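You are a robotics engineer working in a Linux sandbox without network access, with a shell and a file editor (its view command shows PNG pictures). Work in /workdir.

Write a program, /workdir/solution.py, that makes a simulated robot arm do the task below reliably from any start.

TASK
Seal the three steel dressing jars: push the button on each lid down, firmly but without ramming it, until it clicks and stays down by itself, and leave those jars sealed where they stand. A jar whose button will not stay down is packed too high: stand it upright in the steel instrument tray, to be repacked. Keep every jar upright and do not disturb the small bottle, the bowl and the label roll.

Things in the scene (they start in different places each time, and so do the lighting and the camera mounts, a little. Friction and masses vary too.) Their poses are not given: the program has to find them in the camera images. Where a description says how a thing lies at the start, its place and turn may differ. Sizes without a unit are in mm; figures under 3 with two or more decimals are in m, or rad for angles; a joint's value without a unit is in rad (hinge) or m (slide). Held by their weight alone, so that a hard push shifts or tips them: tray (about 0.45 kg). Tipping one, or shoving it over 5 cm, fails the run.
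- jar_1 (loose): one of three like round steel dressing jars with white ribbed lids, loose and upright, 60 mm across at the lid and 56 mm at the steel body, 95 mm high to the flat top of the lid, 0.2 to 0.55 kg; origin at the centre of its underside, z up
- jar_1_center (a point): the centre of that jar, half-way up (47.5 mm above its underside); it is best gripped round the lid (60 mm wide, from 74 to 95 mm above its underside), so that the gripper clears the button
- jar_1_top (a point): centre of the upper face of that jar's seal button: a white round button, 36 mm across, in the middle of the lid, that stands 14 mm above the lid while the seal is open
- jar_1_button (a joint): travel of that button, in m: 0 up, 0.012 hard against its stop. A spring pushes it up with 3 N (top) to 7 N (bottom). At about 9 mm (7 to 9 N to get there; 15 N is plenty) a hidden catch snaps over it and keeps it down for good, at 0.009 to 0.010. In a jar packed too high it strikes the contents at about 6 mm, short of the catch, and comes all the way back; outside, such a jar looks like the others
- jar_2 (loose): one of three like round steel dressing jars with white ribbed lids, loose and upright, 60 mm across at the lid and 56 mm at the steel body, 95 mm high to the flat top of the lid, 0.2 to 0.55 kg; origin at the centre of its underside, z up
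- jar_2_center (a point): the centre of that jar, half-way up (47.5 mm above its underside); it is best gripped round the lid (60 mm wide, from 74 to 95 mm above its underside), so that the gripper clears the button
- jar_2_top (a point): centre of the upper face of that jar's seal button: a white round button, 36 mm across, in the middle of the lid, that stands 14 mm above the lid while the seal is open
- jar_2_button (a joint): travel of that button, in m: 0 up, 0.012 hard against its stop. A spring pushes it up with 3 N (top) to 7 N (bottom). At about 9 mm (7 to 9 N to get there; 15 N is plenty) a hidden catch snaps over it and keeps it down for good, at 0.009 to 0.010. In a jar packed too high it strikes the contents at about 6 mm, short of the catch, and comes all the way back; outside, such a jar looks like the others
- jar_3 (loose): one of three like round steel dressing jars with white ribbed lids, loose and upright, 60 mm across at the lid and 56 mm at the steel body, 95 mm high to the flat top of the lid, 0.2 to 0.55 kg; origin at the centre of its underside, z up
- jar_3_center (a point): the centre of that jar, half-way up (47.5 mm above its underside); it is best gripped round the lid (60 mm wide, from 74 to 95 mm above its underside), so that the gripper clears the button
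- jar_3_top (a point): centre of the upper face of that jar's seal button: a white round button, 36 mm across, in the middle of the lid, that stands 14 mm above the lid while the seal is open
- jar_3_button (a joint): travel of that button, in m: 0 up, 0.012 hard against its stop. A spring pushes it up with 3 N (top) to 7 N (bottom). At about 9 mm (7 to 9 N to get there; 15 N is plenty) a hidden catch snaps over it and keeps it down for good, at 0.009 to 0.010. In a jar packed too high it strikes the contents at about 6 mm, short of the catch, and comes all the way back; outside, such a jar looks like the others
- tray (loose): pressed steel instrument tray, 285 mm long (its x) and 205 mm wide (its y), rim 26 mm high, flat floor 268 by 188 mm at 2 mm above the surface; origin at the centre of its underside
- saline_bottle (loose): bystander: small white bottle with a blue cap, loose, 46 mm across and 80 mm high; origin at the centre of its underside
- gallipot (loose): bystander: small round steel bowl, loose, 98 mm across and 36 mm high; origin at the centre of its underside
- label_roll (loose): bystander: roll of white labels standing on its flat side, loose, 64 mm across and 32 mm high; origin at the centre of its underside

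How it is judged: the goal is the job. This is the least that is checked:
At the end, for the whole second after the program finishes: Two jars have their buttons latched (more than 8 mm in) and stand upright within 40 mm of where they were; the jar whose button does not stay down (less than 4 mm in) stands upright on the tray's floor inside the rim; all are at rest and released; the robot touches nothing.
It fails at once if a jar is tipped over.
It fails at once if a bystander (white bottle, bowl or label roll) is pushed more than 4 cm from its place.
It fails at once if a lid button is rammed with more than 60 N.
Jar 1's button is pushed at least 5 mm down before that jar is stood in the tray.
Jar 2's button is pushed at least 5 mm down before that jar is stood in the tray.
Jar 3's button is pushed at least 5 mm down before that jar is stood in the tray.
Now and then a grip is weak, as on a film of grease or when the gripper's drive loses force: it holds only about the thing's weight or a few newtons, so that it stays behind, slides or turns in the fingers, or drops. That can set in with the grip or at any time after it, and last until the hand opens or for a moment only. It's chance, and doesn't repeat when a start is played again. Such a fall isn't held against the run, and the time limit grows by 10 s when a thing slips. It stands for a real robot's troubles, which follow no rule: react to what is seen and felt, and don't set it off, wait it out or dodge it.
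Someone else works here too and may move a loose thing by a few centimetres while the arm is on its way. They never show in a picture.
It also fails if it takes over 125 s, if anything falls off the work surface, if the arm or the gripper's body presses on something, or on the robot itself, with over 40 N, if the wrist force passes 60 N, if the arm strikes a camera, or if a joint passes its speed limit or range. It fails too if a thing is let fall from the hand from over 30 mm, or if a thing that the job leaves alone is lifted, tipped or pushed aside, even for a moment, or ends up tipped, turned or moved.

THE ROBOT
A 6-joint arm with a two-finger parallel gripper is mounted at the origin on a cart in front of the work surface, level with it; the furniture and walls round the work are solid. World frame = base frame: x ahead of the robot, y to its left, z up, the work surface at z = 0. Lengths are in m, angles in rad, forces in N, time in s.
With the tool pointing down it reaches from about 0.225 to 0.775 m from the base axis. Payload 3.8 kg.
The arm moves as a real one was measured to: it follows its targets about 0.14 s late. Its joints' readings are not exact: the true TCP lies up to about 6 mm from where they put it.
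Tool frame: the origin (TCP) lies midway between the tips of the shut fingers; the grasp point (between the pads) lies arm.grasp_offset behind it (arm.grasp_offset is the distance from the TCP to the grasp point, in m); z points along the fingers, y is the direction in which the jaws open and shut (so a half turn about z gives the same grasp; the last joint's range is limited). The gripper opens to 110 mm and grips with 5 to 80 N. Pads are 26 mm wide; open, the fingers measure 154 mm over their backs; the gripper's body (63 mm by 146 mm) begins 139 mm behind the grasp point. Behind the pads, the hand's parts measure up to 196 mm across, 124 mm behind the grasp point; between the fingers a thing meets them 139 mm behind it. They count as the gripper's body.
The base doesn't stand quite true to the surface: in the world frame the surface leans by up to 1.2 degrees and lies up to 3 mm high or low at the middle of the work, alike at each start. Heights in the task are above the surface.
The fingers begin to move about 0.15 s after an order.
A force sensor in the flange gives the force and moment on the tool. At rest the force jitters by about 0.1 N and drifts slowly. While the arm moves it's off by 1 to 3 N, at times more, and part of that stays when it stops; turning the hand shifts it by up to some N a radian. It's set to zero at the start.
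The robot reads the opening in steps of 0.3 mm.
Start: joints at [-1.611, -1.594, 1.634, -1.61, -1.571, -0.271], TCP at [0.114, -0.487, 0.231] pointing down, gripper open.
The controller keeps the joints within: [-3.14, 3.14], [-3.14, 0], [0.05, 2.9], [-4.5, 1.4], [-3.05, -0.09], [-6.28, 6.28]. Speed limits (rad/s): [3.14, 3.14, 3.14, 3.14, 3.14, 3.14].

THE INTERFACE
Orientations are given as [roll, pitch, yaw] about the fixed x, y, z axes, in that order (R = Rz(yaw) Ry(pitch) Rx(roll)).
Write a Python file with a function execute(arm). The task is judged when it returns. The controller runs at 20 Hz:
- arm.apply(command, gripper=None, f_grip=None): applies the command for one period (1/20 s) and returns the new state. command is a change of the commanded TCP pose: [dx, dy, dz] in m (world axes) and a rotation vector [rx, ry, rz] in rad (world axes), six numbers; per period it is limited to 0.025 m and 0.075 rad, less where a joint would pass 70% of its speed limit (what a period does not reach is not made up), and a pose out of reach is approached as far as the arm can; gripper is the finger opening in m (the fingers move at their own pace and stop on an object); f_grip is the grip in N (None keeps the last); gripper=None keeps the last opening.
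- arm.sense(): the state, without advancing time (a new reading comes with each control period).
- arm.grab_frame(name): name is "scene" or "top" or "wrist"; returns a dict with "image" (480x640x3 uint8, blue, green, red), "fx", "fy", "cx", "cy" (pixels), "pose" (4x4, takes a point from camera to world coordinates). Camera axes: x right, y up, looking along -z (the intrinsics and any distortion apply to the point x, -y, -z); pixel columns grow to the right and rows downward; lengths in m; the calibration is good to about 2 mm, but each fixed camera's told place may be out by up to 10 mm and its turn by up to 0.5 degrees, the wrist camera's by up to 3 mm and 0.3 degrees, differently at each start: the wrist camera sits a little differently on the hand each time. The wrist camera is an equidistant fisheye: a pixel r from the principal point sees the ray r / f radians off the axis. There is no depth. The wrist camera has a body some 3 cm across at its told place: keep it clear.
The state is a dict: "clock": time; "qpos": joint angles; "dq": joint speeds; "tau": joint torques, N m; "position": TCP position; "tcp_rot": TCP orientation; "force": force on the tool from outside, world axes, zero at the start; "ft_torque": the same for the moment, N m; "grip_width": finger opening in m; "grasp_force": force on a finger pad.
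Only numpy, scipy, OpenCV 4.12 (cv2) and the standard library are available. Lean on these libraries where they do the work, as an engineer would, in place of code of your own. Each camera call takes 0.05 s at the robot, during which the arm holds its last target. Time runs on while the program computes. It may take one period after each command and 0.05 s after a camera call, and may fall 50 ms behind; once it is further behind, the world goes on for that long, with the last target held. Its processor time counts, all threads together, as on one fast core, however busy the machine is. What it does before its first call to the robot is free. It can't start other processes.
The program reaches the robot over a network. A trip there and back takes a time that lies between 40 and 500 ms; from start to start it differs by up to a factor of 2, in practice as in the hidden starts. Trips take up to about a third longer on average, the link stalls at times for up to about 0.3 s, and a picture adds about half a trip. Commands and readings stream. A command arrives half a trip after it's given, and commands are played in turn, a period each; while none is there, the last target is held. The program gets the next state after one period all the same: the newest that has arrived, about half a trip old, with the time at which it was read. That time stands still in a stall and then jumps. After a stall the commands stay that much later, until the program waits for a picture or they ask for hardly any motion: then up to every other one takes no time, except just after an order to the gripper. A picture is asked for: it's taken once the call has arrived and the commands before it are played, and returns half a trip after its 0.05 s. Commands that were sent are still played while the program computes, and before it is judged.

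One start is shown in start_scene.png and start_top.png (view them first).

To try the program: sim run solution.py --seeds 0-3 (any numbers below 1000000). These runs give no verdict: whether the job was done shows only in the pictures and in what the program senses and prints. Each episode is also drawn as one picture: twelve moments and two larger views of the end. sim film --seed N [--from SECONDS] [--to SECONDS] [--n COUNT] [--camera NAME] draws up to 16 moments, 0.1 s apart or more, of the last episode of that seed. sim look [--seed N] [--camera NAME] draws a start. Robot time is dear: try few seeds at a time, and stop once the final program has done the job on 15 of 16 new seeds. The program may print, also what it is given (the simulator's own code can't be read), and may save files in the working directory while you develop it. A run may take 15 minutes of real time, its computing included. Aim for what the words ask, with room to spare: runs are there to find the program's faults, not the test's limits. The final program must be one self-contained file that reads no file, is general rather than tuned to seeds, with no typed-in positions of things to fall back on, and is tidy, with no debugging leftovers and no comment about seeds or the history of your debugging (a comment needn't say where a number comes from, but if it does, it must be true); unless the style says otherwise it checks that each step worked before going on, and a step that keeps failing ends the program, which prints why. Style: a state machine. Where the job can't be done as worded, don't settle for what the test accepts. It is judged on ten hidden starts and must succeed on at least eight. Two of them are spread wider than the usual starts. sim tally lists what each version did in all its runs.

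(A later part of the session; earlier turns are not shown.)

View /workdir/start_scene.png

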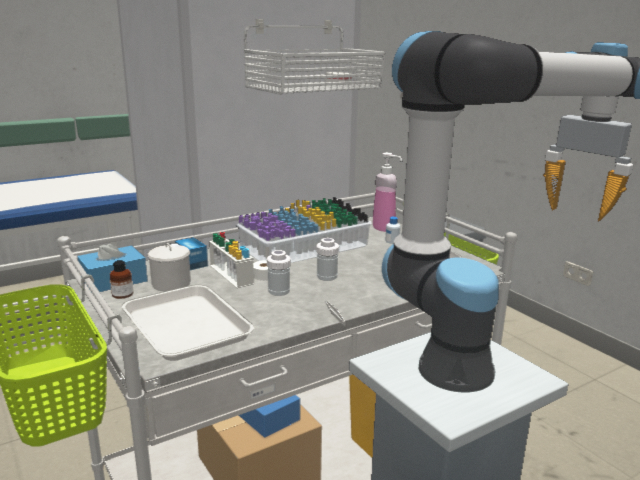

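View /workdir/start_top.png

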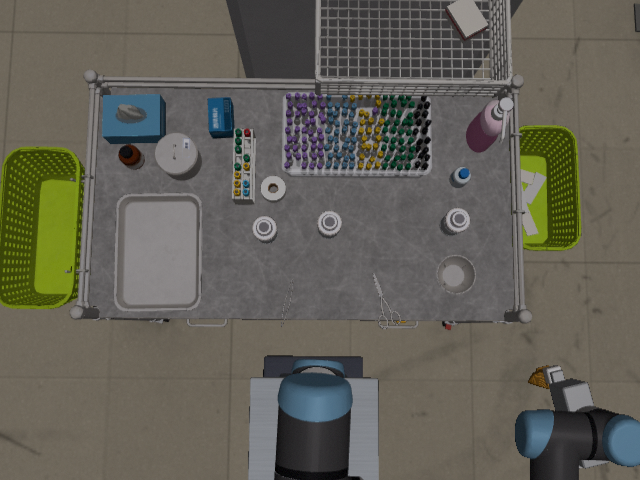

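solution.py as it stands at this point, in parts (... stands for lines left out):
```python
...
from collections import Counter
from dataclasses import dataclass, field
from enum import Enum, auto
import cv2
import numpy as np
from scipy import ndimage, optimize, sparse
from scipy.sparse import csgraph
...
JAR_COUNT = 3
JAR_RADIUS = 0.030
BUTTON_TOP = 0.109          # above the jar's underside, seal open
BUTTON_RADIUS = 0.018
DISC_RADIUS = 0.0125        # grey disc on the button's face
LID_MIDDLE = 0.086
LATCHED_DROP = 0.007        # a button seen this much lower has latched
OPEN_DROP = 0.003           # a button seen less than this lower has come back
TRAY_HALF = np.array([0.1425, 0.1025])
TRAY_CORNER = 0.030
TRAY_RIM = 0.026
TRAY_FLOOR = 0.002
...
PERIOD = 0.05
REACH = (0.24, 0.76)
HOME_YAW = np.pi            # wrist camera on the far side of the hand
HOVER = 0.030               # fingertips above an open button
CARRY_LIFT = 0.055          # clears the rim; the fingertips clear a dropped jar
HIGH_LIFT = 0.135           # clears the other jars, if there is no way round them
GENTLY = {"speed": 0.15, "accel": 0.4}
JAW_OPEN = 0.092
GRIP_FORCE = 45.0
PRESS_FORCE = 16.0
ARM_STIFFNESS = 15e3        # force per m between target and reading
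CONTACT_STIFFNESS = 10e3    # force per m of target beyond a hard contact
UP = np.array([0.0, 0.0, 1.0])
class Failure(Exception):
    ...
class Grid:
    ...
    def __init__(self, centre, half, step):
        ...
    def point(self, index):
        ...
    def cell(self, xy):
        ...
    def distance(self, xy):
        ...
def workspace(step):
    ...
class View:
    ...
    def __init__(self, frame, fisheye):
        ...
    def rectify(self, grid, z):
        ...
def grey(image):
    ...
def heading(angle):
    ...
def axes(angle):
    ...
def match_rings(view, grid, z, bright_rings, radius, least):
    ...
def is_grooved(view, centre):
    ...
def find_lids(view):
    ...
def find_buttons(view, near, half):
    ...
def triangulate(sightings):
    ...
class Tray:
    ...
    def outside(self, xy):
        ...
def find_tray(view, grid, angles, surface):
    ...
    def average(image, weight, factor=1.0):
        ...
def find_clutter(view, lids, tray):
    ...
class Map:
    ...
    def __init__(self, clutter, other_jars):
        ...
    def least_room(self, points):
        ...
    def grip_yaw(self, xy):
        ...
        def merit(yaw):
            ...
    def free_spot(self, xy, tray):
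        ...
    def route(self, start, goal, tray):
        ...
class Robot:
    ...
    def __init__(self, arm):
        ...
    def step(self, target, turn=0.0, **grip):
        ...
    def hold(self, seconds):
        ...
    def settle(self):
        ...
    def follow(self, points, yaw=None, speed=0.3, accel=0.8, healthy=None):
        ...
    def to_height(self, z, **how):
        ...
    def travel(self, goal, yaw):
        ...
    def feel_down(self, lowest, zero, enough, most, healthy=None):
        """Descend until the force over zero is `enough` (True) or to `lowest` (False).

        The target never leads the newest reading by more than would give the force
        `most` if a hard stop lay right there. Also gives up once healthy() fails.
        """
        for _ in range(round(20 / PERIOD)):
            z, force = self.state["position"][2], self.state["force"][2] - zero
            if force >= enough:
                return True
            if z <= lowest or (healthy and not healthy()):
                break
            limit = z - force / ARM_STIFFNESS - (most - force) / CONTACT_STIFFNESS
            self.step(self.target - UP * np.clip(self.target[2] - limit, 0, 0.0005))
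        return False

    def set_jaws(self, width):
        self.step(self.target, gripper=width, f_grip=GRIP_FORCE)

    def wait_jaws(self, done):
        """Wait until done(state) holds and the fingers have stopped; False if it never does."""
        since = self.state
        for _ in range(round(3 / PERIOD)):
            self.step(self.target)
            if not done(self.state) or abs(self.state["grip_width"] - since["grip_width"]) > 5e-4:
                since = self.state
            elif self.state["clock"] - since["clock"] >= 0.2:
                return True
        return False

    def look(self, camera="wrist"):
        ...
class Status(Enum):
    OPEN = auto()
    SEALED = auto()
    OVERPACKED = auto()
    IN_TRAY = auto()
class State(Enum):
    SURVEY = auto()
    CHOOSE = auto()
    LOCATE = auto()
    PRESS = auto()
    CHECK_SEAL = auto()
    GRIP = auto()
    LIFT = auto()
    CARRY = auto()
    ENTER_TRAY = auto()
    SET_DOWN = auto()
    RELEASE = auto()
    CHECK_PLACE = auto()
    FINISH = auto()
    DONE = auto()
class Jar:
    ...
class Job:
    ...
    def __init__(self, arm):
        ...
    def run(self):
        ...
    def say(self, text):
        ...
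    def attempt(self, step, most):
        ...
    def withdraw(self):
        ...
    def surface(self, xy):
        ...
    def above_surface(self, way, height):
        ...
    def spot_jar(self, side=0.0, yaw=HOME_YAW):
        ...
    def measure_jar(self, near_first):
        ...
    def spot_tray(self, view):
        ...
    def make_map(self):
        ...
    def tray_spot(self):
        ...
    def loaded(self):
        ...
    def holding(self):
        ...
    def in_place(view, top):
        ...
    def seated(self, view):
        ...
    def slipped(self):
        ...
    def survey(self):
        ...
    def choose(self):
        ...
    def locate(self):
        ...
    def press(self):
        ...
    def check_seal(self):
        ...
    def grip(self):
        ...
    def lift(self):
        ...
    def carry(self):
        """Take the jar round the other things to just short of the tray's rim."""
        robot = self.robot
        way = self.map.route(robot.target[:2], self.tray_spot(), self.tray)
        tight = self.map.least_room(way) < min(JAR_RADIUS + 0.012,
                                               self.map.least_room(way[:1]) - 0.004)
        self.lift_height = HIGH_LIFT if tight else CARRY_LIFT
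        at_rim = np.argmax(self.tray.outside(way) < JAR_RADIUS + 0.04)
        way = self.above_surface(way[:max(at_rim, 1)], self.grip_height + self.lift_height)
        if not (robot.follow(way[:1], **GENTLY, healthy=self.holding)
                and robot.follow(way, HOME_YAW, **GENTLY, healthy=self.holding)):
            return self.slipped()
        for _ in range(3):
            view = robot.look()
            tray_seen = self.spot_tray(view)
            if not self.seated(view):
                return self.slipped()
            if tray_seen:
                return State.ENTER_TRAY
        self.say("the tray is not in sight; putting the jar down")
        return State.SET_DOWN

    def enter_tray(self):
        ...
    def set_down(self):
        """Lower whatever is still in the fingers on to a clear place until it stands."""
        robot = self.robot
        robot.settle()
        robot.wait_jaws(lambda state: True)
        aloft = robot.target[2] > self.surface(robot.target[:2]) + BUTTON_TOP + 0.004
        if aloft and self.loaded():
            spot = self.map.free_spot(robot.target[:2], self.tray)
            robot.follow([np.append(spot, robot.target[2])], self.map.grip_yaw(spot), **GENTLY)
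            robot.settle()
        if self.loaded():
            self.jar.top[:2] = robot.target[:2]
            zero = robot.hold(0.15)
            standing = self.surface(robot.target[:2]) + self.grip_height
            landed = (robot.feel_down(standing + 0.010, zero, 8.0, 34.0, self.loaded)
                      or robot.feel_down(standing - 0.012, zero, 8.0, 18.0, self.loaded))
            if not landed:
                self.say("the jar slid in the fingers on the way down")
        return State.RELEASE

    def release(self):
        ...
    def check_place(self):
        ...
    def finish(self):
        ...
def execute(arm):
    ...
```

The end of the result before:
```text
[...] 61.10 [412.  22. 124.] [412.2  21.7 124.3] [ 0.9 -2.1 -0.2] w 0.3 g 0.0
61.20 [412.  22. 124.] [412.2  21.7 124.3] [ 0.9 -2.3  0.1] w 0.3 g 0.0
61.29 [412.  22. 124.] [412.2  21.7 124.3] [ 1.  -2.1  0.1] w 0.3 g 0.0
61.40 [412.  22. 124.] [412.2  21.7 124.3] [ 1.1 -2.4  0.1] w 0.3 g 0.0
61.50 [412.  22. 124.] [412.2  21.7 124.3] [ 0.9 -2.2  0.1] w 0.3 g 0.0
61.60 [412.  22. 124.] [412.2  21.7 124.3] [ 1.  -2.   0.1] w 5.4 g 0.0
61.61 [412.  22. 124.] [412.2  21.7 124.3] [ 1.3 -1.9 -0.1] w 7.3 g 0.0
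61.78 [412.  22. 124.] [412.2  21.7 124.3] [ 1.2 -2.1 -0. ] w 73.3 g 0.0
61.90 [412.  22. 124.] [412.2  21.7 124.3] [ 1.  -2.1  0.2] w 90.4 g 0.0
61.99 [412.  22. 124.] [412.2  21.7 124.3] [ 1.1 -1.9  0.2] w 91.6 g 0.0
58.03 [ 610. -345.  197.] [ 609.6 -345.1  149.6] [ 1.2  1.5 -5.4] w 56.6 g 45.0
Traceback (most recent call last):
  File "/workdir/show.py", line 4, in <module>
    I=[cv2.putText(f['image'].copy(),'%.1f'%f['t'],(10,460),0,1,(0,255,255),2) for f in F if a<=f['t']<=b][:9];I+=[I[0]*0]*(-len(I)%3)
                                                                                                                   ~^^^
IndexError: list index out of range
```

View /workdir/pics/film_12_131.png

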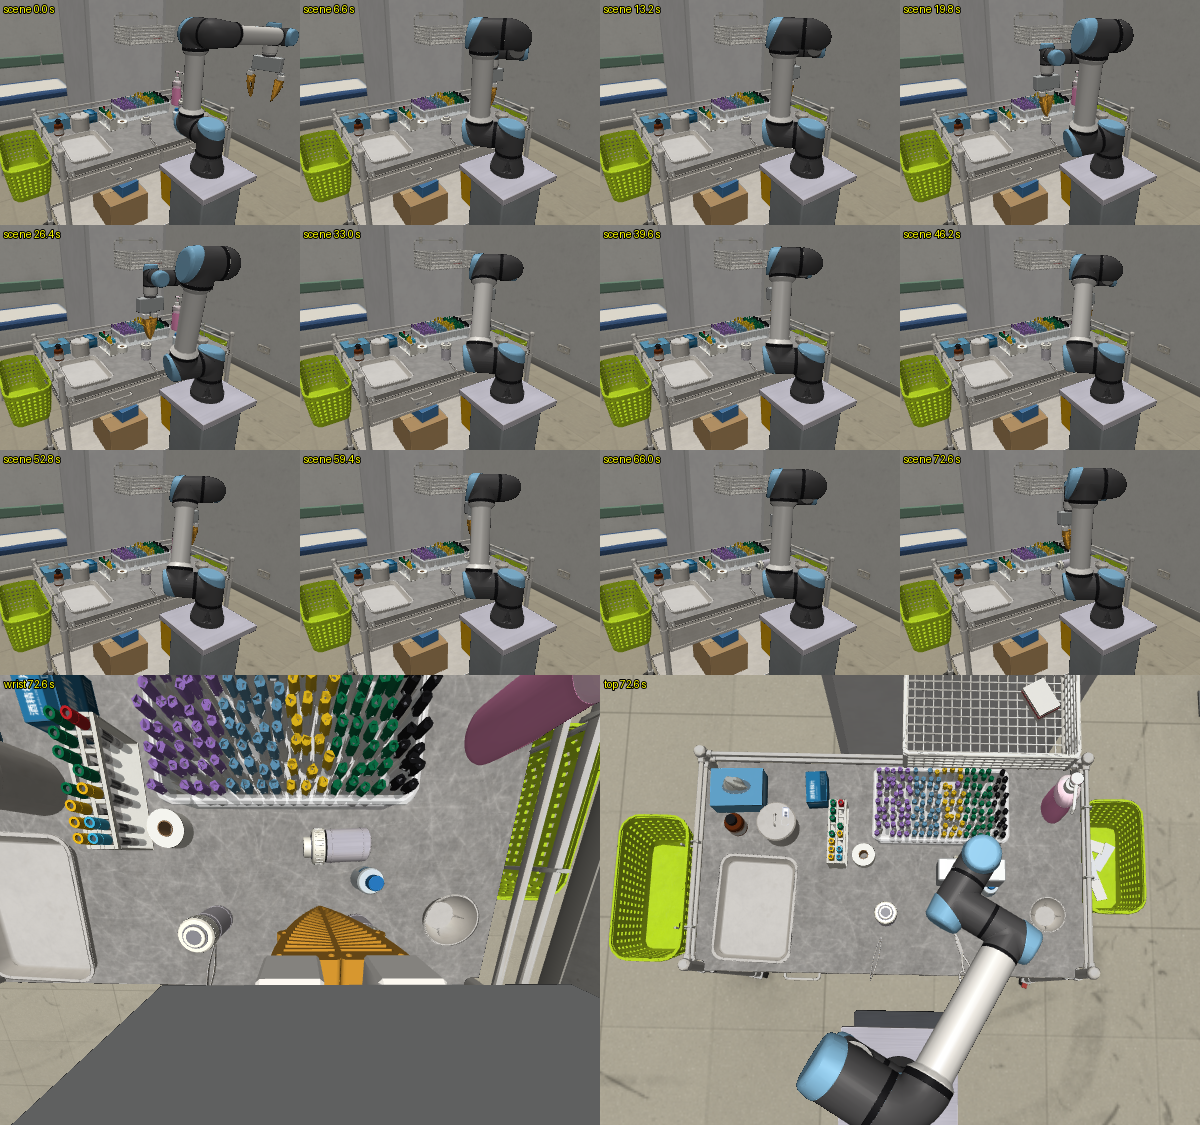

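```bash
cd /workdir; python3 - <<'E'
s=open('solution.py').read()
def rep(a,b):
    global s
    assert a in s,a
    s=s.replace(a,b)
rep("min(JAR_RADIUS + 0.012,","min(JAR_RADIUS + 0.008,")
rep('''            zero = robot.hold(0.15)
            standing = self.surface(robot.target[:2]) + self.grip_height
''','''            standing = self.surface(robot.target[:2]) + self.grip_height
            robot.to_height(min(robot.target[2], standing + CARRY_LIFT), **GENTLY)
            robot.settle()
            zero = robot.hold(0.15)
''')
rep("8.0, 34.0,","8.0, 28.0,")
rep('''not healthy()):
                break
''','''not healthy()):
                return False
''')
rep('''0, 0.0005))
        return False
''','''0, 0.0005))
        raise Failure("the hand does not come down")
''')
rep("    def wait_jaws(self, done):","    def wait_jaws(self, done=lambda state: True):")
rep("robot.wait_jaws(lambda state: True)","robot.wait_jaws()")
open('solution.py','w').write(s)
E
sed -n '/^class Job/,$p' solution.py; sim run solution.py --seeds 2000-2007 | grep -v drawn
```

```text
class Job:
    """Each state is the method of the same name, which returns the next state."""

    def __init__(self, arm):
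        self.robot = Robot(arm)
        self.grip_height = LID_MIDDLE - arm.grasp_offset    # TCP above a held jar's underside
        self.jars, self.jar = [], None
        self.tray = self.clutter = self.map = None
        self.mapped = None          # where the top view showed the jars
        self.pushed_at = None       # where the last push reached its full force
        self.in_hand = None         # the button relative to the TCP when gripped
        self.lift_height = CARRY_LIFT

    def run(self):
        state = State.SURVEY
        try:
            while state is not State.DONE:
                state = getattr(self, state.name.lower())()
        except Failure as failure:
            self.say(f"stopped in {state.name}: {failure}")
            self.withdraw()

    # helpers

    def say(self, text):
        print(f"[{self.robot.state['clock']:5.1f} s] {text}")

    def attempt(self, step, most):
        self.jar.tries[step] += 1
        if self.jar.tries[step] > most:
            raise Failure(f"{step} the jar at {self.jar.top[:2].round(3)} failed {most} times")

    def withdraw(self):
        self.robot.to_height(max(self.robot.target[2], BUTTON_TOP + 2 * HOVER))
        self.robot.settle()

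    def surface(self, xy):
        """Height of the work surface at xy, from a gently leaning plane through the jars."""
        seen = [jar for jar in self.jars if jar.foot is not None]
        if not seen:
            return 0.0
        feet = np.array([jar.foot for jar in seen])
        mean = feet.mean(axis=0)
        across, rise = (feet - mean)[:, :2], (feet - mean)[:, 2]
        lean = np.linalg.solve(across.T @ across + 0.003 * np.eye(2), across.T @ rise)
        return mean[2] + (xy - mean[:2]) @ lean

    def above_surface(self, way, height):
        return np.column_stack([way, self.surface(way) + height])

    def spot_jar(self, side=0.0, yaw=HOME_YAW):
        """Look at the jar from just short of it; updates the jars seen. The view, or None."""
        jar = self.jar
        xy = jar.top[:2] + 0.035 * heading(yaw) + (0.0, side)
        self.robot.travel(np.append(xy, self.surface(xy) + BUTTON_TOP + HOVER), yaw)
        view = self.robot.look()
        buttons = find_buttons(view, jar.top, 0.16)
        if not buttons:
            return None
        gaps = np.array([[np.linalg.norm((other.top - button)[:2]) for button in buttons]
                         for other in self.jars])
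        spotted = False
        for i, j in zip(*optimize.linear_sum_assignment(np.minimum(gaps, 0.15) ** 2)):
            if gaps[i, j] < (0.15 if self.jars[i] is jar else 0.07):
                self.jars[i].top[:2] = buttons[j][:2]
                spotted |= self.jars[i] is jar
        return view if spotted else None

    def measure_jar(self, near_first):
        """Triangulate the jar's button from two wrist views; returns the last view."""
        jar = self.jar
        sides = [-np.copysign(0.09, jar.top[1]), 0.0]
        for _ in range(3):
            sightings = []
            for side in sides[::-1] if near_first else sides:
                view = self.spot_jar(side)
                if view:
                    sightings.append((view.eye, jar.top.copy()))
            if len(sightings) == 2:
                top, miss = triangulate(sightings)
                if miss < 0.002 and -0.025 < top[2] - self.surface(top[:2]) - BUTTON_TOP < 0.018:
                    jar.top = top
                    return view
            self.say("no consistent sight of the button; looking again")
        raise Failure(f"no upright jar is to be seen near {jar.top[:2].round(3)}")

    def spot_tray(self, view):
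        """Update the tray's pose from a wrist view; False if it is not seen."""
        angles = self.tray.angle + np.radians(np.arange(-15, 16, 3))
        tray = find_tray(view, Grid(self.tray.centre, 0.26, 0.004), angles,
                         self.surface(self.tray.centre))
        self.tray = tray or self.tray
        return tray is not None

    def make_map(self):
        """The free room round the jar, with the top view's offset taken out by the jars."""
        shift = np.median([jar.foot[:2] for jar in self.jars] - self.mapped, axis=0)
        return Map(self.clutter + shift, [jar.top[:2] for jar in self.jars if jar is not self.jar])

    def tray_spot(self):
        """The free place nearest to the middle of the tray."""
        taken = [jar.top[:2] for jar in self.jars if jar.status is Status.IN_TRAY]
        for offset in (0.0, -0.08, 0.08):
            spot = self.tray.centre + offset * heading(self.tray.angle)
            if all(np.linalg.norm(spot - xy) > 2 * JAR_RADIUS + 0.01 for xy in taken):
                return spot
        raise Failure("there is no room left in the tray")

    def loaded(self):
        """Whether anything is between the fingers."""
        return self.robot.state["grip_width"] > BUTTON_RADIUS

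    def holding(self):
        """Whether the fingers feel a firm grip on the lid; if so, notes where the jar is."""
        state = self.robot.state
        firm = (abs(state["grip_width"] - 2 * JAR_RADIUS) < 0.011
                and state["grasp_force"] > 0.3 * GRIP_FORCE)
        if firm:
            self.jar.top[:2] = state["position"][:2]
        return firm

    @staticmethod
    def in_place(view, top):
        """Whether the view shows a button at top."""
        return any(np.linalg.norm(button - top) < 0.003 for button in find_buttons(view, top, 0.04))

    def seated(self, view):
        """Whether the jar is still held, and seen in the hand where it was gripped."""
        offset = np.append(axes(self.robot.yaw) @ self.in_hand[:2], self.in_hand[2])
        return self.holding() and self.in_place(view, self.robot.target + offset)

    def slipped(self):
        self.say("the jar is slipping; putting it down to grip it anew")
        return State.SET_DOWN

    # states

    def survey(self):
        self.robot.set_jaws(0.0)
        for _ in range(3):
            view = self.robot.look("top")
            lids = find_lids(view)[:JAR_COUNT]
            self.tray = find_tray(view, workspace(0.004), np.radians(np.arange(-90, 90, 4)), 0.0)
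            if len(lids) == JAR_COUNT and self.tray:
                self.clutter = find_clutter(view, lids, self.tray)
                self.jars = [Jar(lid) for lid in lids]
                self.mapped = np.array(lids)[:, :2]
                return State.CHOOSE
        raise Failure(f"the top view shows {len(lids)} jars and {'a' if self.tray else 'no'} tray")

    def choose(self):
        for status, state in ((Status.OPEN, State.LOCATE), (Status.OVERPACKED, State.GRIP)):
            waiting = [jar for jar in self.jars if jar.status is status]
            if waiting:
                self.jar = min(waiting, key=lambda jar: np.linalg.norm(jar.top - self.robot.target))
                return state
        return State.FINISH

    def locate(self):
        self.measure_jar(near_first=False)
        self.jar.foot = self.jar.top - BUTTON_TOP * UP
        return State.PRESS

    def press(self):
        robot, top = self.robot, self.jar.top
        self.attempt("pressing", 4)
        if robot.state["grip_width"] > 0.005:
            raise Failure("the fingers have not shut")
        robot.travel(top + 0.007 * UP, HOME_YAW)
        robot.settle()
        zero = robot.hold(0.2)
        firm = robot.feel_down(top[2] - 0.019, zero, PRESS_FORCE, PRESS_FORCE + 8)
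        force = robot.hold(0.2) - zero
        self.say(f"pushed with {force:.0f} N, "
                 f"{1e3 * (top[2] - robot.state['position'][2]):.1f} mm deep")
        self.pushed_at = top[:2].copy() if firm else None
        robot.to_height(self.jar.foot[2] + BUTTON_TOP + HOVER, accel=0.25)
        return State.CHECK_SEAL

    def check_seal(self):
        jar = self.jar
        self.measure_jar(near_first=True)
        drop = jar.foot[2] + BUTTON_TOP - jar.top[2]
        on_button = (self.pushed_at is not None
                     and np.linalg.norm(jar.top[:2] - self.pushed_at) < BUTTON_RADIUS / 2)
        if drop > LATCHED_DROP:
            jar.status = Status.SEALED
        elif drop < OPEN_DROP and on_button:
            jar.status = Status.OVERPACKED
        self.say(f"jar at {jar.top.round(3)}: button {1e3 * drop:.1f} mm down, {jar.status.name}")
        return State.PRESS if jar.status is Status.OPEN else State.CHOOSE

    def grip(self):
        robot, jar = self.robot, self.jar
        self.attempt("gripping", 6)
        robot.set_jaws(JAW_OPEN)
        self.map = self.make_map()
        planned_at = jar.top.copy()
        yaw = self.map.grip_yaw(jar.top[:2])
        if not self.spot_jar(yaw=yaw):
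            return State.CHECK_PLACE
        if np.linalg.norm(jar.top - planned_at) > 0.012:
            self.say("the jar has moved; planning the grip anew")
            return State.GRIP
        robot.travel(np.append(jar.top[:2], robot.target[2]), yaw)
        if not self.in_place(robot.look(), jar.top):
            self.say("the jar is not below the hand; looking again")
            return State.GRIP
        robot.to_height(jar.top[2] - BUTTON_TOP + self.grip_height, speed=0.1)
        robot.set_jaws(0.0)
        if not robot.wait_jaws(lambda state: state["grip_width"] < JAW_OPEN - 0.01):
            raise Failure("the fingers do not shut")
        buttons = find_buttons(robot.look(), jar.top, 0.04)
        if not (buttons and self.holding()):
            return self.slipped()
        offset = buttons[0] - robot.target
        self.in_hand = np.append(offset[:2] @ axes(robot.yaw), offset[2])
        return State.LIFT

    def lift(self):
        """Raise the jar just enough to see whether it comes along."""
        robot = self.robot
        robot.to_height(robot.target[2] + 0.014, accel=0.3)
        return State.CARRY if self.seated(robot.look()) else self.slipped()

    def carry(self):
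        """Take the jar round the other things to just short of the tray's rim."""
        robot = self.robot
        way = self.map.route(robot.target[:2], self.tray_spot(), self.tray)
        tight = self.map.least_room(way) < min(JAR_RADIUS + 0.008,
                                               self.map.least_room(way[:1]) - 0.004)
        self.lift_height = HIGH_LIFT if tight else CARRY_LIFT
        at_rim = np.argmax(self.tray.outside(way) < JAR_RADIUS + 0.04)
        way = self.above_surface(way[:max(at_rim, 1)], self.grip_height + self.lift_height)
        if not (robot.follow(way[:1], **GENTLY, healthy=self.holding)
                and robot.follow(way, HOME_YAW, **GENTLY, healthy=self.holding)):
            return self.slipped()
        for _ in range(3):
            view = robot.look()
            tray_seen = self.spot_tray(view)
            if not self.seated(view):
                return self.slipped()
            if tray_seen:
                return State.ENTER_TRAY
        self.say("the tray is not in sight; putting the jar down")
        return State.SET_DOWN

    def enter_tray(self):
        robot = self.robot
        way = self.map.route(robot.target[:2], self.tray_spot(), self.tray)
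        way = self.above_surface(way, self.grip_height + self.lift_height)
        if not robot.follow(way, **GENTLY, healthy=self.holding):
            return self.slipped()
        return State.SET_DOWN

    def set_down(self):
        """Lower whatever is still in the fingers on to a clear place until it stands."""
        robot = self.robot
        robot.settle()
        robot.wait_jaws()
        aloft = robot.target[2] > self.surface(robot.target[:2]) + BUTTON_TOP + 0.004
        if aloft and self.loaded():
            spot = self.map.free_spot(robot.target[:2], self.tray)
            robot.follow([np.append(spot, robot.target[2])], self.map.grip_yaw(spot), **GENTLY)
            robot.settle()
        if self.loaded():
            self.jar.top[:2] = robot.target[:2]
            standing = self.surface(robot.target[:2]) + self.grip_height
            robot.to_height(min(robot.target[2], standing + CARRY_LIFT), **GENTLY)
            robot.settle()
            zero = robot.hold(0.15)
            landed = (robot.feel_down(standing + 0.010, zero, 8.0, 28.0, self.loaded)
                      or robot.feel_down(standing - 0.012, zero, 8.0, 18.0, self.loaded))
            if not landed:
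                self.say("the jar slid in the fingers on the way down")
        return State.RELEASE

    def release(self):
        robot = self.robot
        robot.set_jaws(JAW_OPEN)
        if not robot.wait_jaws(lambda state: state["grip_width"] > JAW_OPEN - 0.015):
            raise Failure("the fingers do not open")
        clear = self.surface(robot.target[:2]) + BUTTON_TOP + HOVER
        robot.to_height(max(robot.target[2], clear), speed=0.15)
        robot.set_jaws(0.0)
        return State.CHECK_PLACE

    def check_place(self):
        """See where the jar stands now that it is out of the hand."""
        jar = self.jar
        self.spot_tray(self.measure_jar(near_first=True))
        margin = -self.tray.outside(jar.top[:2]) - JAR_RADIUS
        if margin < 0.012:
            self.say(f"the jar stands at {jar.top.round(3)}, not yet in the tray")
            return State.GRIP
        jar.status = Status.IN_TRAY
        self.say(f"the jar stands in the tray at {jar.top.round(3)}, "
                 f"{1e3 * margin:.0f} mm from the rim")
        return State.CHOOSE

    def finish(self):
        self.withdraw()
        self.say("done: " + ", ".join(jar.status.name for jar in self.jars))
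        return State.DONE


def execute(arm):
    Job(arm).run()
seed 2000: ran (70.6 s, 0.91 s of it while the program computed)
  peaks (forces smoothed over 0.04 s; joint_speed as a share of its limit): {'wrist_N': 23.56, 'joint_speed': 0.49}; upsets: ['jar_1 was moved 18 mm at 2.9 s']
  printed:
    [ 13.3 s] pushed with 17 N, 13.7 mm deep
    [ 16.8 s] jar at [ 0.584 -0.246  0.107]: button 9.8 mm down, SEALED
    [ 25.2 s] pushed with 21 N, 6.9 mm deep
    [ 28.6 s] jar at [ 0.479 -0.118  0.114]: button -0.2 mm down, OVERPACKED
    [ 38.4 s] pushed with 19 N, 12.6 mm deep
    [ 41.9 s] jar at [ 0.483 -0.012  0.103]: button 9.6 mm down, SEALED
    [ 68.1 s] the jar stands in the tray at [0.477 0.345 0.112], 68 mm from the rim
    [ 69.0 s] done: IN_TRAY, SEALED, SEALED
seed 2001: ran (61.93 s, 0.89 s of it while the program computed)
  peaks (forces smoothed over 0.04 s; joint_speed as a share of its limit): {'wrist_N': 25.27, 'joint_speed': 0.39}
  printed:
    [ 11.5 s] pushed with 22 N, 12.0 mm deep
    [ 14.8 s] jar at [ 0.459 -0.149  0.104]: button 9.2 mm down, SEALED
    [ 21.2 s] pushed with 22 N, 6.1 mm deep
    [ 24.4 s] jar at [0.468 0.03  0.111]: button -0.1 mm down, OVERPACKED
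    [ 33.0 s] pushed with 18 N, 12.3 mm deep
    [ 36.2 s] jar at [0.593 0.091 0.101]: button 10.1 mm down, SEALED
    [ 59.6 s] the jar stands in the tray at [0.461 0.363 0.111], 70 mm from the rim
    [ 60.4 s] done: SEALED, IN_TRAY, SEALED
seed 2002: ran (68.06 s, 0.99 s of it while the program computed)
  peaks (forces smoothed over 0.04 s; joint_speed as a share of its limit): {'wrist_N': 24.49, 'joint_speed': 0.23}
  printed:
    [ 11.9 s] pushed with 20 N, 12.9 mm deep
    [ 15.3 s] jar at [ 0.384 -0.343  0.106]: button 9.5 mm down, SEALED
    [ 23.6 s] pushed with 20 N, 5.6 mm deep
    [ 26.9 s] jar at [ 0.464 -0.114  0.112]: button 0.0 mm down, OVERPACKED
    [ 36.2 s] pushed with 20 N, 11.4 mm deep
    [ 39.6 s] jar at [ 0.543 -0.028  0.102]: button 9.6 mm down, SEALED
    [ 65.5 s] the jar stands in the tray at [0.489 0.381 0.111], 71 mm from the rim
    [ 66.5 s] done: IN_TRAY, SEALED, SEALED
seed 2003: ran (69.16 s, 0.75 s of it while the program computed)
  peaks (forces smoothed over 0.04 s; joint_speed as a share of its limit): {'wrist_N': 23.64, 'joint_speed': 0.4}
  printed:
    [ 12.4 s] pushed with 19 N, 10.0 mm deep
    [ 16.0 s] jar at [ 0.458 -0.284  0.103]: button 9.8 mm down, SEALED
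    [ 25.7 s] pushed with 19 N, 9.4 mm deep
    [ 29.3 s] jar at [ 0.486 -0.143  0.101]: button 9.8 mm down, SEALED
    [ 37.1 s] pushed with 21 N, 2.8 mm deep
    [ 40.6 s] jar at [ 0.504 -0.013  0.108]: button 0.1 mm down, OVERPACKED
    [ 66.5 s] the jar stands in the tray at [0.477 0.358 0.108], 66 mm from the rim
    [ 67.5 s] done: SEALED, IN_TRAY, SEALED
seed 2004: ran (63.07 s, 0.91 s of it while the program computed)
  peaks (forces smoothed over 0.04 s; joint_speed as a share of its limit): {'wrist_N': 26.18, 'joint_speed': 0.2}; upsets: ['jar_1 was moved 35 mm at 2.7 s']
  printed:
    [ 11.3 s] pushed with 18 N, 10.5 mm deep
    [ 14.6 s] jar at [ 0.53  -0.332  0.104]: button 9.6 mm down, SEALED
    [ 23.5 s] pushed with 21 N, 9.5 mm deep
    [ 26.8 s] jar at [ 0.423 -0.064  0.1  ]: button 9.6 mm down, SEALED
    [ 33.8 s] pushed with 19 N, 3.6 mm deep
    [ 37.0 s] jar at [ 0.54  -0.003  0.11 ]: button -0.0 mm down, OVERPACKED
    [ 60.6 s] the jar stands in the tray at [0.469 0.418 0.109], 70 mm from the rim
    [ 61.5 s] done: SEALED, IN_TRAY, SEALED
seed 2005: ran (66.13 s, 1.12 s of it while the program computed)
  peaks (forces smoothed over 0.04 s; joint_speed as a share of its limit): {'wrist_N': 22.17, 'joint_speed': 0.21}; upsets: ['tray was moved 27 mm at 50.1 s']
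  printed:
    [ 11.8 s] pushed with 19 N, 13.1 mm deep
    [ 15.1 s] jar at [ 0.461 -0.34   0.107]: button 9.6 mm down, SEALED
    [ 22.7 s] pushed with 20 N, 6.3 mm deep
    [ 25.9 s] jar at [ 0.524 -0.211  0.114]: button -0.1 mm down, OVERPACKED
    [ 34.9 s] pushed with 20 N, 11.6 mm deep
    [ 38.2 s] jar at [0.504 0.152 0.1  ]: button 10.2 mm down, SEALED
    [ 63.7 s] the jar stands in the tray at [0.465 0.383 0.111], 53 mm from the rim
    [ 64.6 s] done: IN_TRAY, SEALED, SEALED
seed 2006: ran (68.56 s, 0.72 s of it while the program computed)
  peaks (forces smoothed over 0.04 s; joint_speed as a share of its limit): {'wrist_N': 23.36, 'joint_speed': 0.28}; upsets: ['tray was moved 24 mm at 50.1 s']
  printed:
    [ 10.6 s] pushed with 20 N, 6.0 mm deep
    [ 13.8 s] jar at [ 0.522 -0.243  0.115]: button -0.5 mm down, OVERPACKED
    [ 23.0 s] pushed with 20 N, 12.0 mm deep
    [ 26.3 s] jar at [ 0.462 -0.103  0.103]: button 9.5 mm down, SEALED
    [ 35.2 s] pushed with 21 N, 12.6 mm deep
    [ 38.6 s] jar at [0.485 0.107 0.101]: button 10.3 mm down, SEALED
    [ 66.1 s] the jar stands in the tray at [0.493 0.423 0.112], 70 mm from the rim
    [ 67.0 s] done: SEALED, SEALED, IN_TRAY
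seed 2007: ran (68.61 s, 1.07 s of it while the program computed)
  peaks (forces smoothed over 0.04 s; joint_speed as a share of its limit): {'wrist_N': 23.74, 'joint_speed': 0.22}; upsets: ['jar_1 was moved 34 mm at 16.8 s']
  printed:
    [ 12.3 s] pushed with 19 N, 12.3 mm deep
    [ 16.0 s] jar at [ 0.464 -0.333  0.106]: button 9.5 mm down, SEALED
    [ 24.0 s] pushed with 21 N, 5.9 mm deep
    [ 27.5 s] jar at [ 0.458 -0.201  0.113]: button 0.1 mm down, OVERPACKED
    [ 36.3 s] pushed with 20 N, 10.7 mm deep
    [ 39.7 s] jar at [ 0.502 -0.013  0.101]: button 9.2 mm down, SEALED
    [ 66.0 s] the jar stands in the tray at [0.489 0.419 0.11 ], 72 mm from the rim
    [ 67.0 s] done: IN_TRAY, SEALED, SEALED
8 run
```

```bash
cd /workdir; sim run solution.py --seeds 2008-2015 | grep -v drawn; python3 -c "
import cv2,glob,numpy as np
I=[cv2.resize(cv2.imread(glob.glob(f'pics/film_*_{s}.png')[0])[675:],(660,248),interpolation=cv2.INTER_AREA) for s in range(2000,2016)];I+=[I[0]*0]*2
cv2.imwrite('m1.png',np.vstack([np.hstack(I[i:i+3]) for i in range(0,18,3)]))"
```

View /workdir/m1.png

```text
seed 2008: ran (68.26 s, 0.8 s of it while the program computed)
  peaks (forces smoothed over 0.04 s; joint_speed as a share of its limit): {'wrist_N': 21.35, 'joint_speed': 0.22}
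  printed:
    [ 13.2 s] pushed with 18 N, 13.6 mm deep
    [ 16.6 s] jar at [ 0.569 -0.217  0.106]: button 9.8 mm down, SEALED
    [ 26.9 s] pushed with 18 N, 13.0 mm deep
    [ 30.4 s] jar at [ 0.556 -0.017  0.103]: button 9.8 mm down, SEALED
    [ 38.2 s] pushed with 19 N, 6.4 mm deep
    [ 41.6 s] jar at [0.522 0.148 0.111]: button -0.2 mm down, OVERPACKED
    [ 65.7 s] the jar stands in the tray at [0.485 0.405 0.111], 71 mm from the rim
    [ 66.7 s] done: SEALED, IN_TRAY, SEALED
seed 2009: ran (71.37 s, 0.72 s of it while the program computed)
  peaks (forces smoothed over 0.04 s; joint_speed as a share of its limit): {'wrist_N': 23.52, 'joint_speed': 0.23}; upsets: ['jar_1 was moved 31 mm at 2.5 s']
  printed:
    [ 12.5 s] pushed with 20 N, 13.2 mm deep
    [ 16.0 s] jar at [ 0.355 -0.291  0.106]: button 9.3 mm down, SEALED
    [ 24.7 s] pushed with 19 N, 6.8 mm deep
    [ 28.1 s] jar at [ 0.513 -0.214  0.115]: button -0.2 mm down, OVERPACKED
    [ 38.0 s] pushed with 20 N, 11.8 mm deep
    [ 41.5 s] jar at [0.462 0.072 0.1  ]: button 10.0 mm down, SEALED
    [ 68.8 s] the jar stands in the tray at [0.469 0.344 0.111], 69 mm from the rim
    [ 69.8 s] done: SEALED, SEALED, IN_TRAY
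seed 2010: ran (66.75 s, 0.83 s of it while the program computed)
  peaks (forces smoothed over 0.04 s; joint_speed as a share of its limit): {'wrist_N': 24.14, 'joint_speed': 0.28}
  printed:
    [ 11.5 s] pushed with 19 N, 12.1 mm deep
    [ 14.8 s] jar at [ 0.4   -0.346  0.106]: button 9.4 mm down, SEALED
    [ 22.7 s] pushed with 20 N, 5.4 mm deep
    [ 26.0 s] jar at [ 0.476 -0.123  0.112]: button 0.4 mm down, OVERPACKED
    [ 34.9 s] pushed with 19 N, 10.6 mm deep
    [ 38.2 s] jar at [ 0.536 -0.039  0.101]: button 9.3 mm down, SEALED
    [ 64.3 s] the jar stands in the tray at [0.473 0.389 0.11 ], 71 mm from the rim
    [ 65.2 s] done: IN_TRAY, SEALED, SEALED
seed 2011: ran (75.63 s, 1.09 s of it while the program computed)
  peaks (forces smoothed over 0.04 s; joint_speed as a share of its limit): {'wrist_N': 20.56, 'joint_speed': 0.36}; upsets: ['jar_1 was moved 30 mm at 4.7 s']
  printed:
    [ 14.3 s] pushed with 18 N, 11.7 mm deep
    [ 17.9 s] jar at [ 0.596 -0.205  0.105]: button 9.5 mm down, SEALED
    [ 26.7 s] pushed with 18 N, 5.3 mm deep
    [ 30.3 s] jar at [ 0.574 -0.096  0.113]: button -0.1 mm down, OVERPACKED
    [ 40.7 s] pushed with 18 N, 11.0 mm deep
    [ 44.4 s] jar at [0.588 0.009 0.101]: button 9.6 mm down, SEALED
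    [ 73.0 s] the jar stands in the tray at [0.493 0.412 0.11 ], 72 mm from the rim
    [ 74.0 s] done: SEALED, SEALED, IN_TRAY
seed 2012: ran (77.7 s, 0.9 s of it while the program computed)
  peaks (forces smoothed over 0.04 s; joint_speed as a share of its limit): {'wrist_N': 25.65, 'joint_speed': 0.26}
  printed:
    [ 11.6 s] pushed with 20 N, 8.5 mm deep
    [ 15.3 s] jar at [ 0.354 -0.27   0.117]: button -0.1 mm down, OVERPACKED
    [ 26.5 s] pushed with 20 N, 13.7 mm deep
    [ 30.1 s] jar at [ 0.482 -0.126  0.105]: button 10.0 mm down, SEALED
    [ 41.2 s] pushed with 20 N, 13.7 mm deep
    [ 44.9 s] jar at [0.457 0.196 0.101]: button 10.2 mm down, SEALED
    [ 75.0 s] the jar stands in the tray at [0.457 0.385 0.113], 70 mm from the rim
    [ 76.0 s] done: SEALED, SEALED, IN_TRAY
seed 2013: ran (66.84 s, 0.9 s of it while the program computed)
  peaks (forces smoothed over 0.04 s; joint_speed as a share of its limit): {'wrist_N': 22.47, 'joint_speed': 0.43}; upsets: ['tray was moved 24 mm at 47.9 s']
  printed:
    [ 12.3 s] pushed with 18 N, 12.6 mm deep
    [ 15.7 s] jar at [ 0.488 -0.329  0.106]: button 9.6 mm down, SEALED
    [ 25.4 s] pushed with 20 N, 11.6 mm deep
    [ 28.8 s] jar at [ 0.513 -0.059  0.102]: button 9.5 mm down, SEALED
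    [ 36.1 s] pushed with 20 N, 4.8 mm deep
    [ 39.5 s] jar at [0.528 0.105 0.11 ]: button -0.3 mm down, OVERPACKED
    [ 64.3 s] the jar stands in the tray at [0.452 0.388 0.11 ], 72 mm from the rim
    [ 65.3 s] done: SEALED, IN_TRAY, SEALED
seed 2014: ran (72.13 s, 0.97 s of it while the program computed)
  peaks (forces smoothed over 0.04 s; joint_speed as a share of its limit): {'wrist_N': 24.05, 'joint_speed': 0.39}; upsets: ['jar_1 was moved 28 mm at 17.2 s']
  printed:
    [ 12.8 s] pushed with 20 N, 9.6 mm deep
    [ 16.4 s] jar at [ 0.422 -0.231  0.102]: button 9.7 mm down, SEALED
    [ 24.6 s] pushed with 20 N, 2.8 mm deep
    [ 28.0 s] jar at [ 0.512 -0.038  0.109]: button 0.0 mm down, OVERPACKED
    [ 37.7 s] pushed with 19 N, 8.6 mm deep
    [ 41.3 s] jar at [0.522 0.053 0.098]: button 10.0 mm down, SEALED
    [ 69.5 s] the jar stands in the tray at [0.473 0.34  0.108], 72 mm from the rim
    [ 70.5 s] done: IN_TRAY, SEALED, SEALED
seed 2015: ran (69.29 s, 0.73 s of it while the program computed)
  peaks (forces smoothed over 0.04 s; joint_speed as a share of its limit): {'wrist_N': 24.25, 'joint_speed': 0.2}; upsets: ['jar_1 was moved 31 mm at 17.3 s']
  printed:
    [ 12.5 s] pushed with 18 N, 13.0 mm deep
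    [ 16.0 s] jar at [ 0.517 -0.333  0.107]: button 9.4 mm down, SEALED
    [ 24.5 s] pushed with 20 N, 6.1 mm deep
    [ 27.9 s] jar at [ 0.517 -0.071  0.113]: button -0.2 mm down, OVERPACKED
    [ 37.3 s] pushed with 19 N, 12.7 mm deep
    [ 40.8 s] jar at [0.456 0.131 0.101]: button 10.1 mm down, SEALED
    [ 66.7 s] the jar stands in the tray at [0.481 0.374 0.112], 71 mm from the rim
    [ 67.7 s] done: SEALED, IN_TRAY, SEALED
8 run
```

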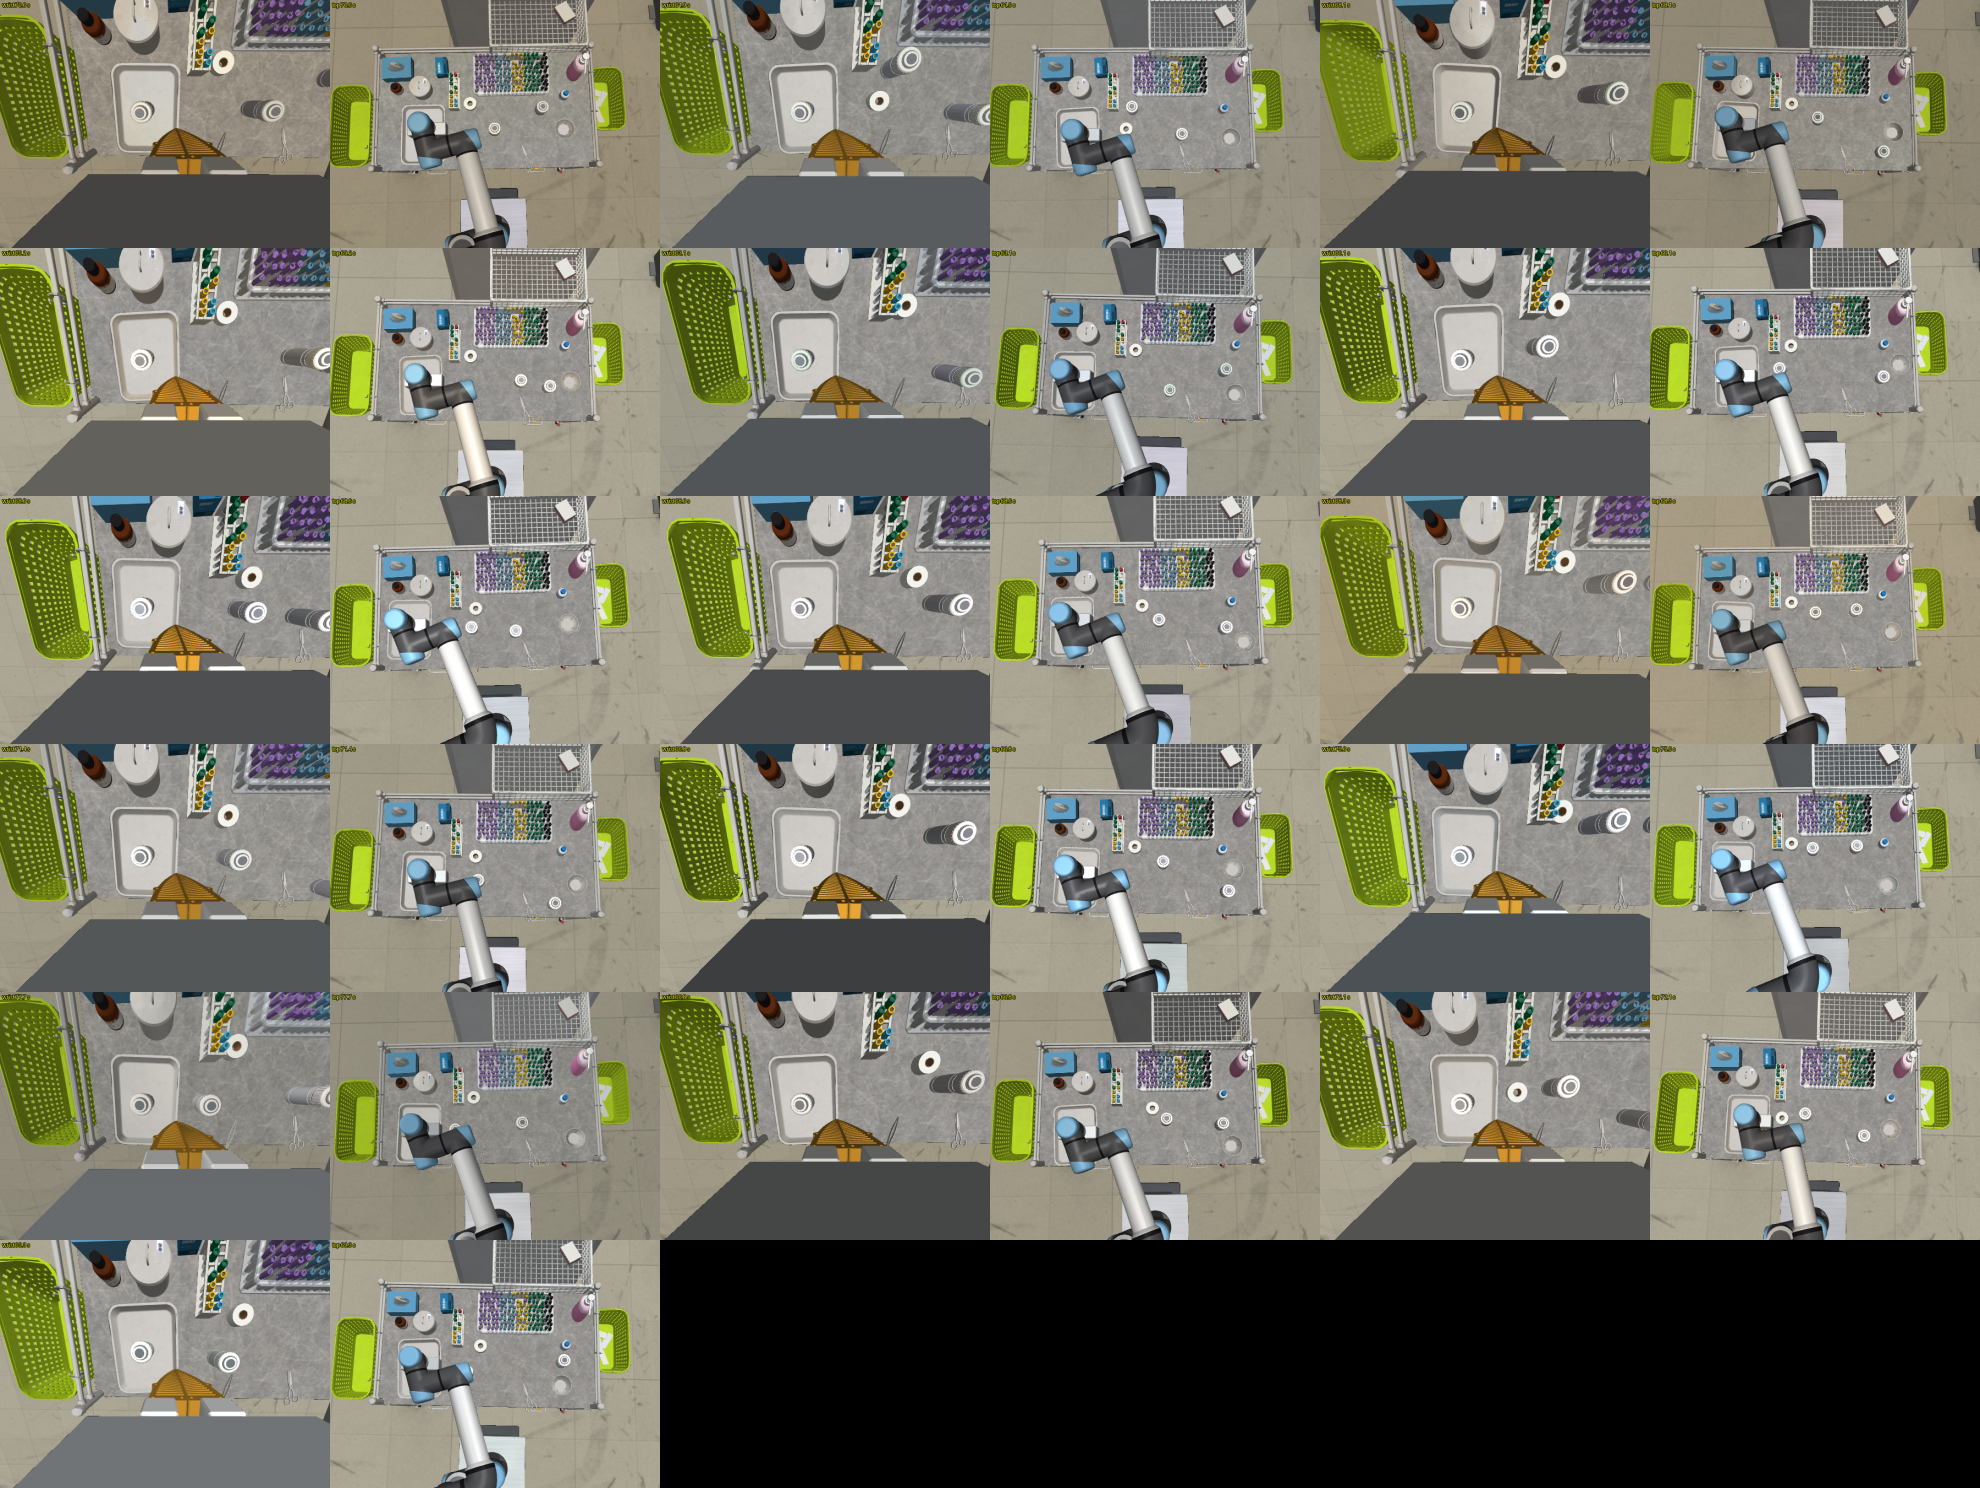

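```bash
cd /workdir; rm -rf d looks __pycache__ p0.py p1.py v0.py t1.py t2.py t3.py ed.py dbg.py inj.py show.py wrap.txt m1.png m2.png; ls; sim tally
```

```text
pics
solution.py
start_scene.png
start_top.png
version 1, p0.py: 1 runs, on seeds 1; peak wrist force 0 N, highest fall 0 mm, largest shift of a thing to be left alone 0 mm
version 2, p1.py: 1 runs, on seeds 1; peak wrist force 32 N, highest fall 0 mm, largest shift of a thing to be left alone 0 mm
version 3, dbg.py: 2 runs, on seeds 1-2; peak wrist force 25 N, highest fall 0 mm, largest shift of a thing to be left alone 476 mm
version 4, dbg.py: 6 runs, on seeds 101-106; peak wrist force 27 N, highest fall 0 mm, largest shift of a thing to be left alone 548 mm
version 5, inj.py: 2 runs, on seeds 109,131; peak wrist force 40 N, highest fall 109 mm, largest shift of a thing to be left alone 534 mm
version 6, solution.py as it stands: 16 runs, on seeds 2000-2015; peak wrist force 26 N, highest fall 0 mm, largest shift of a thing to be left alone 661 mm
```

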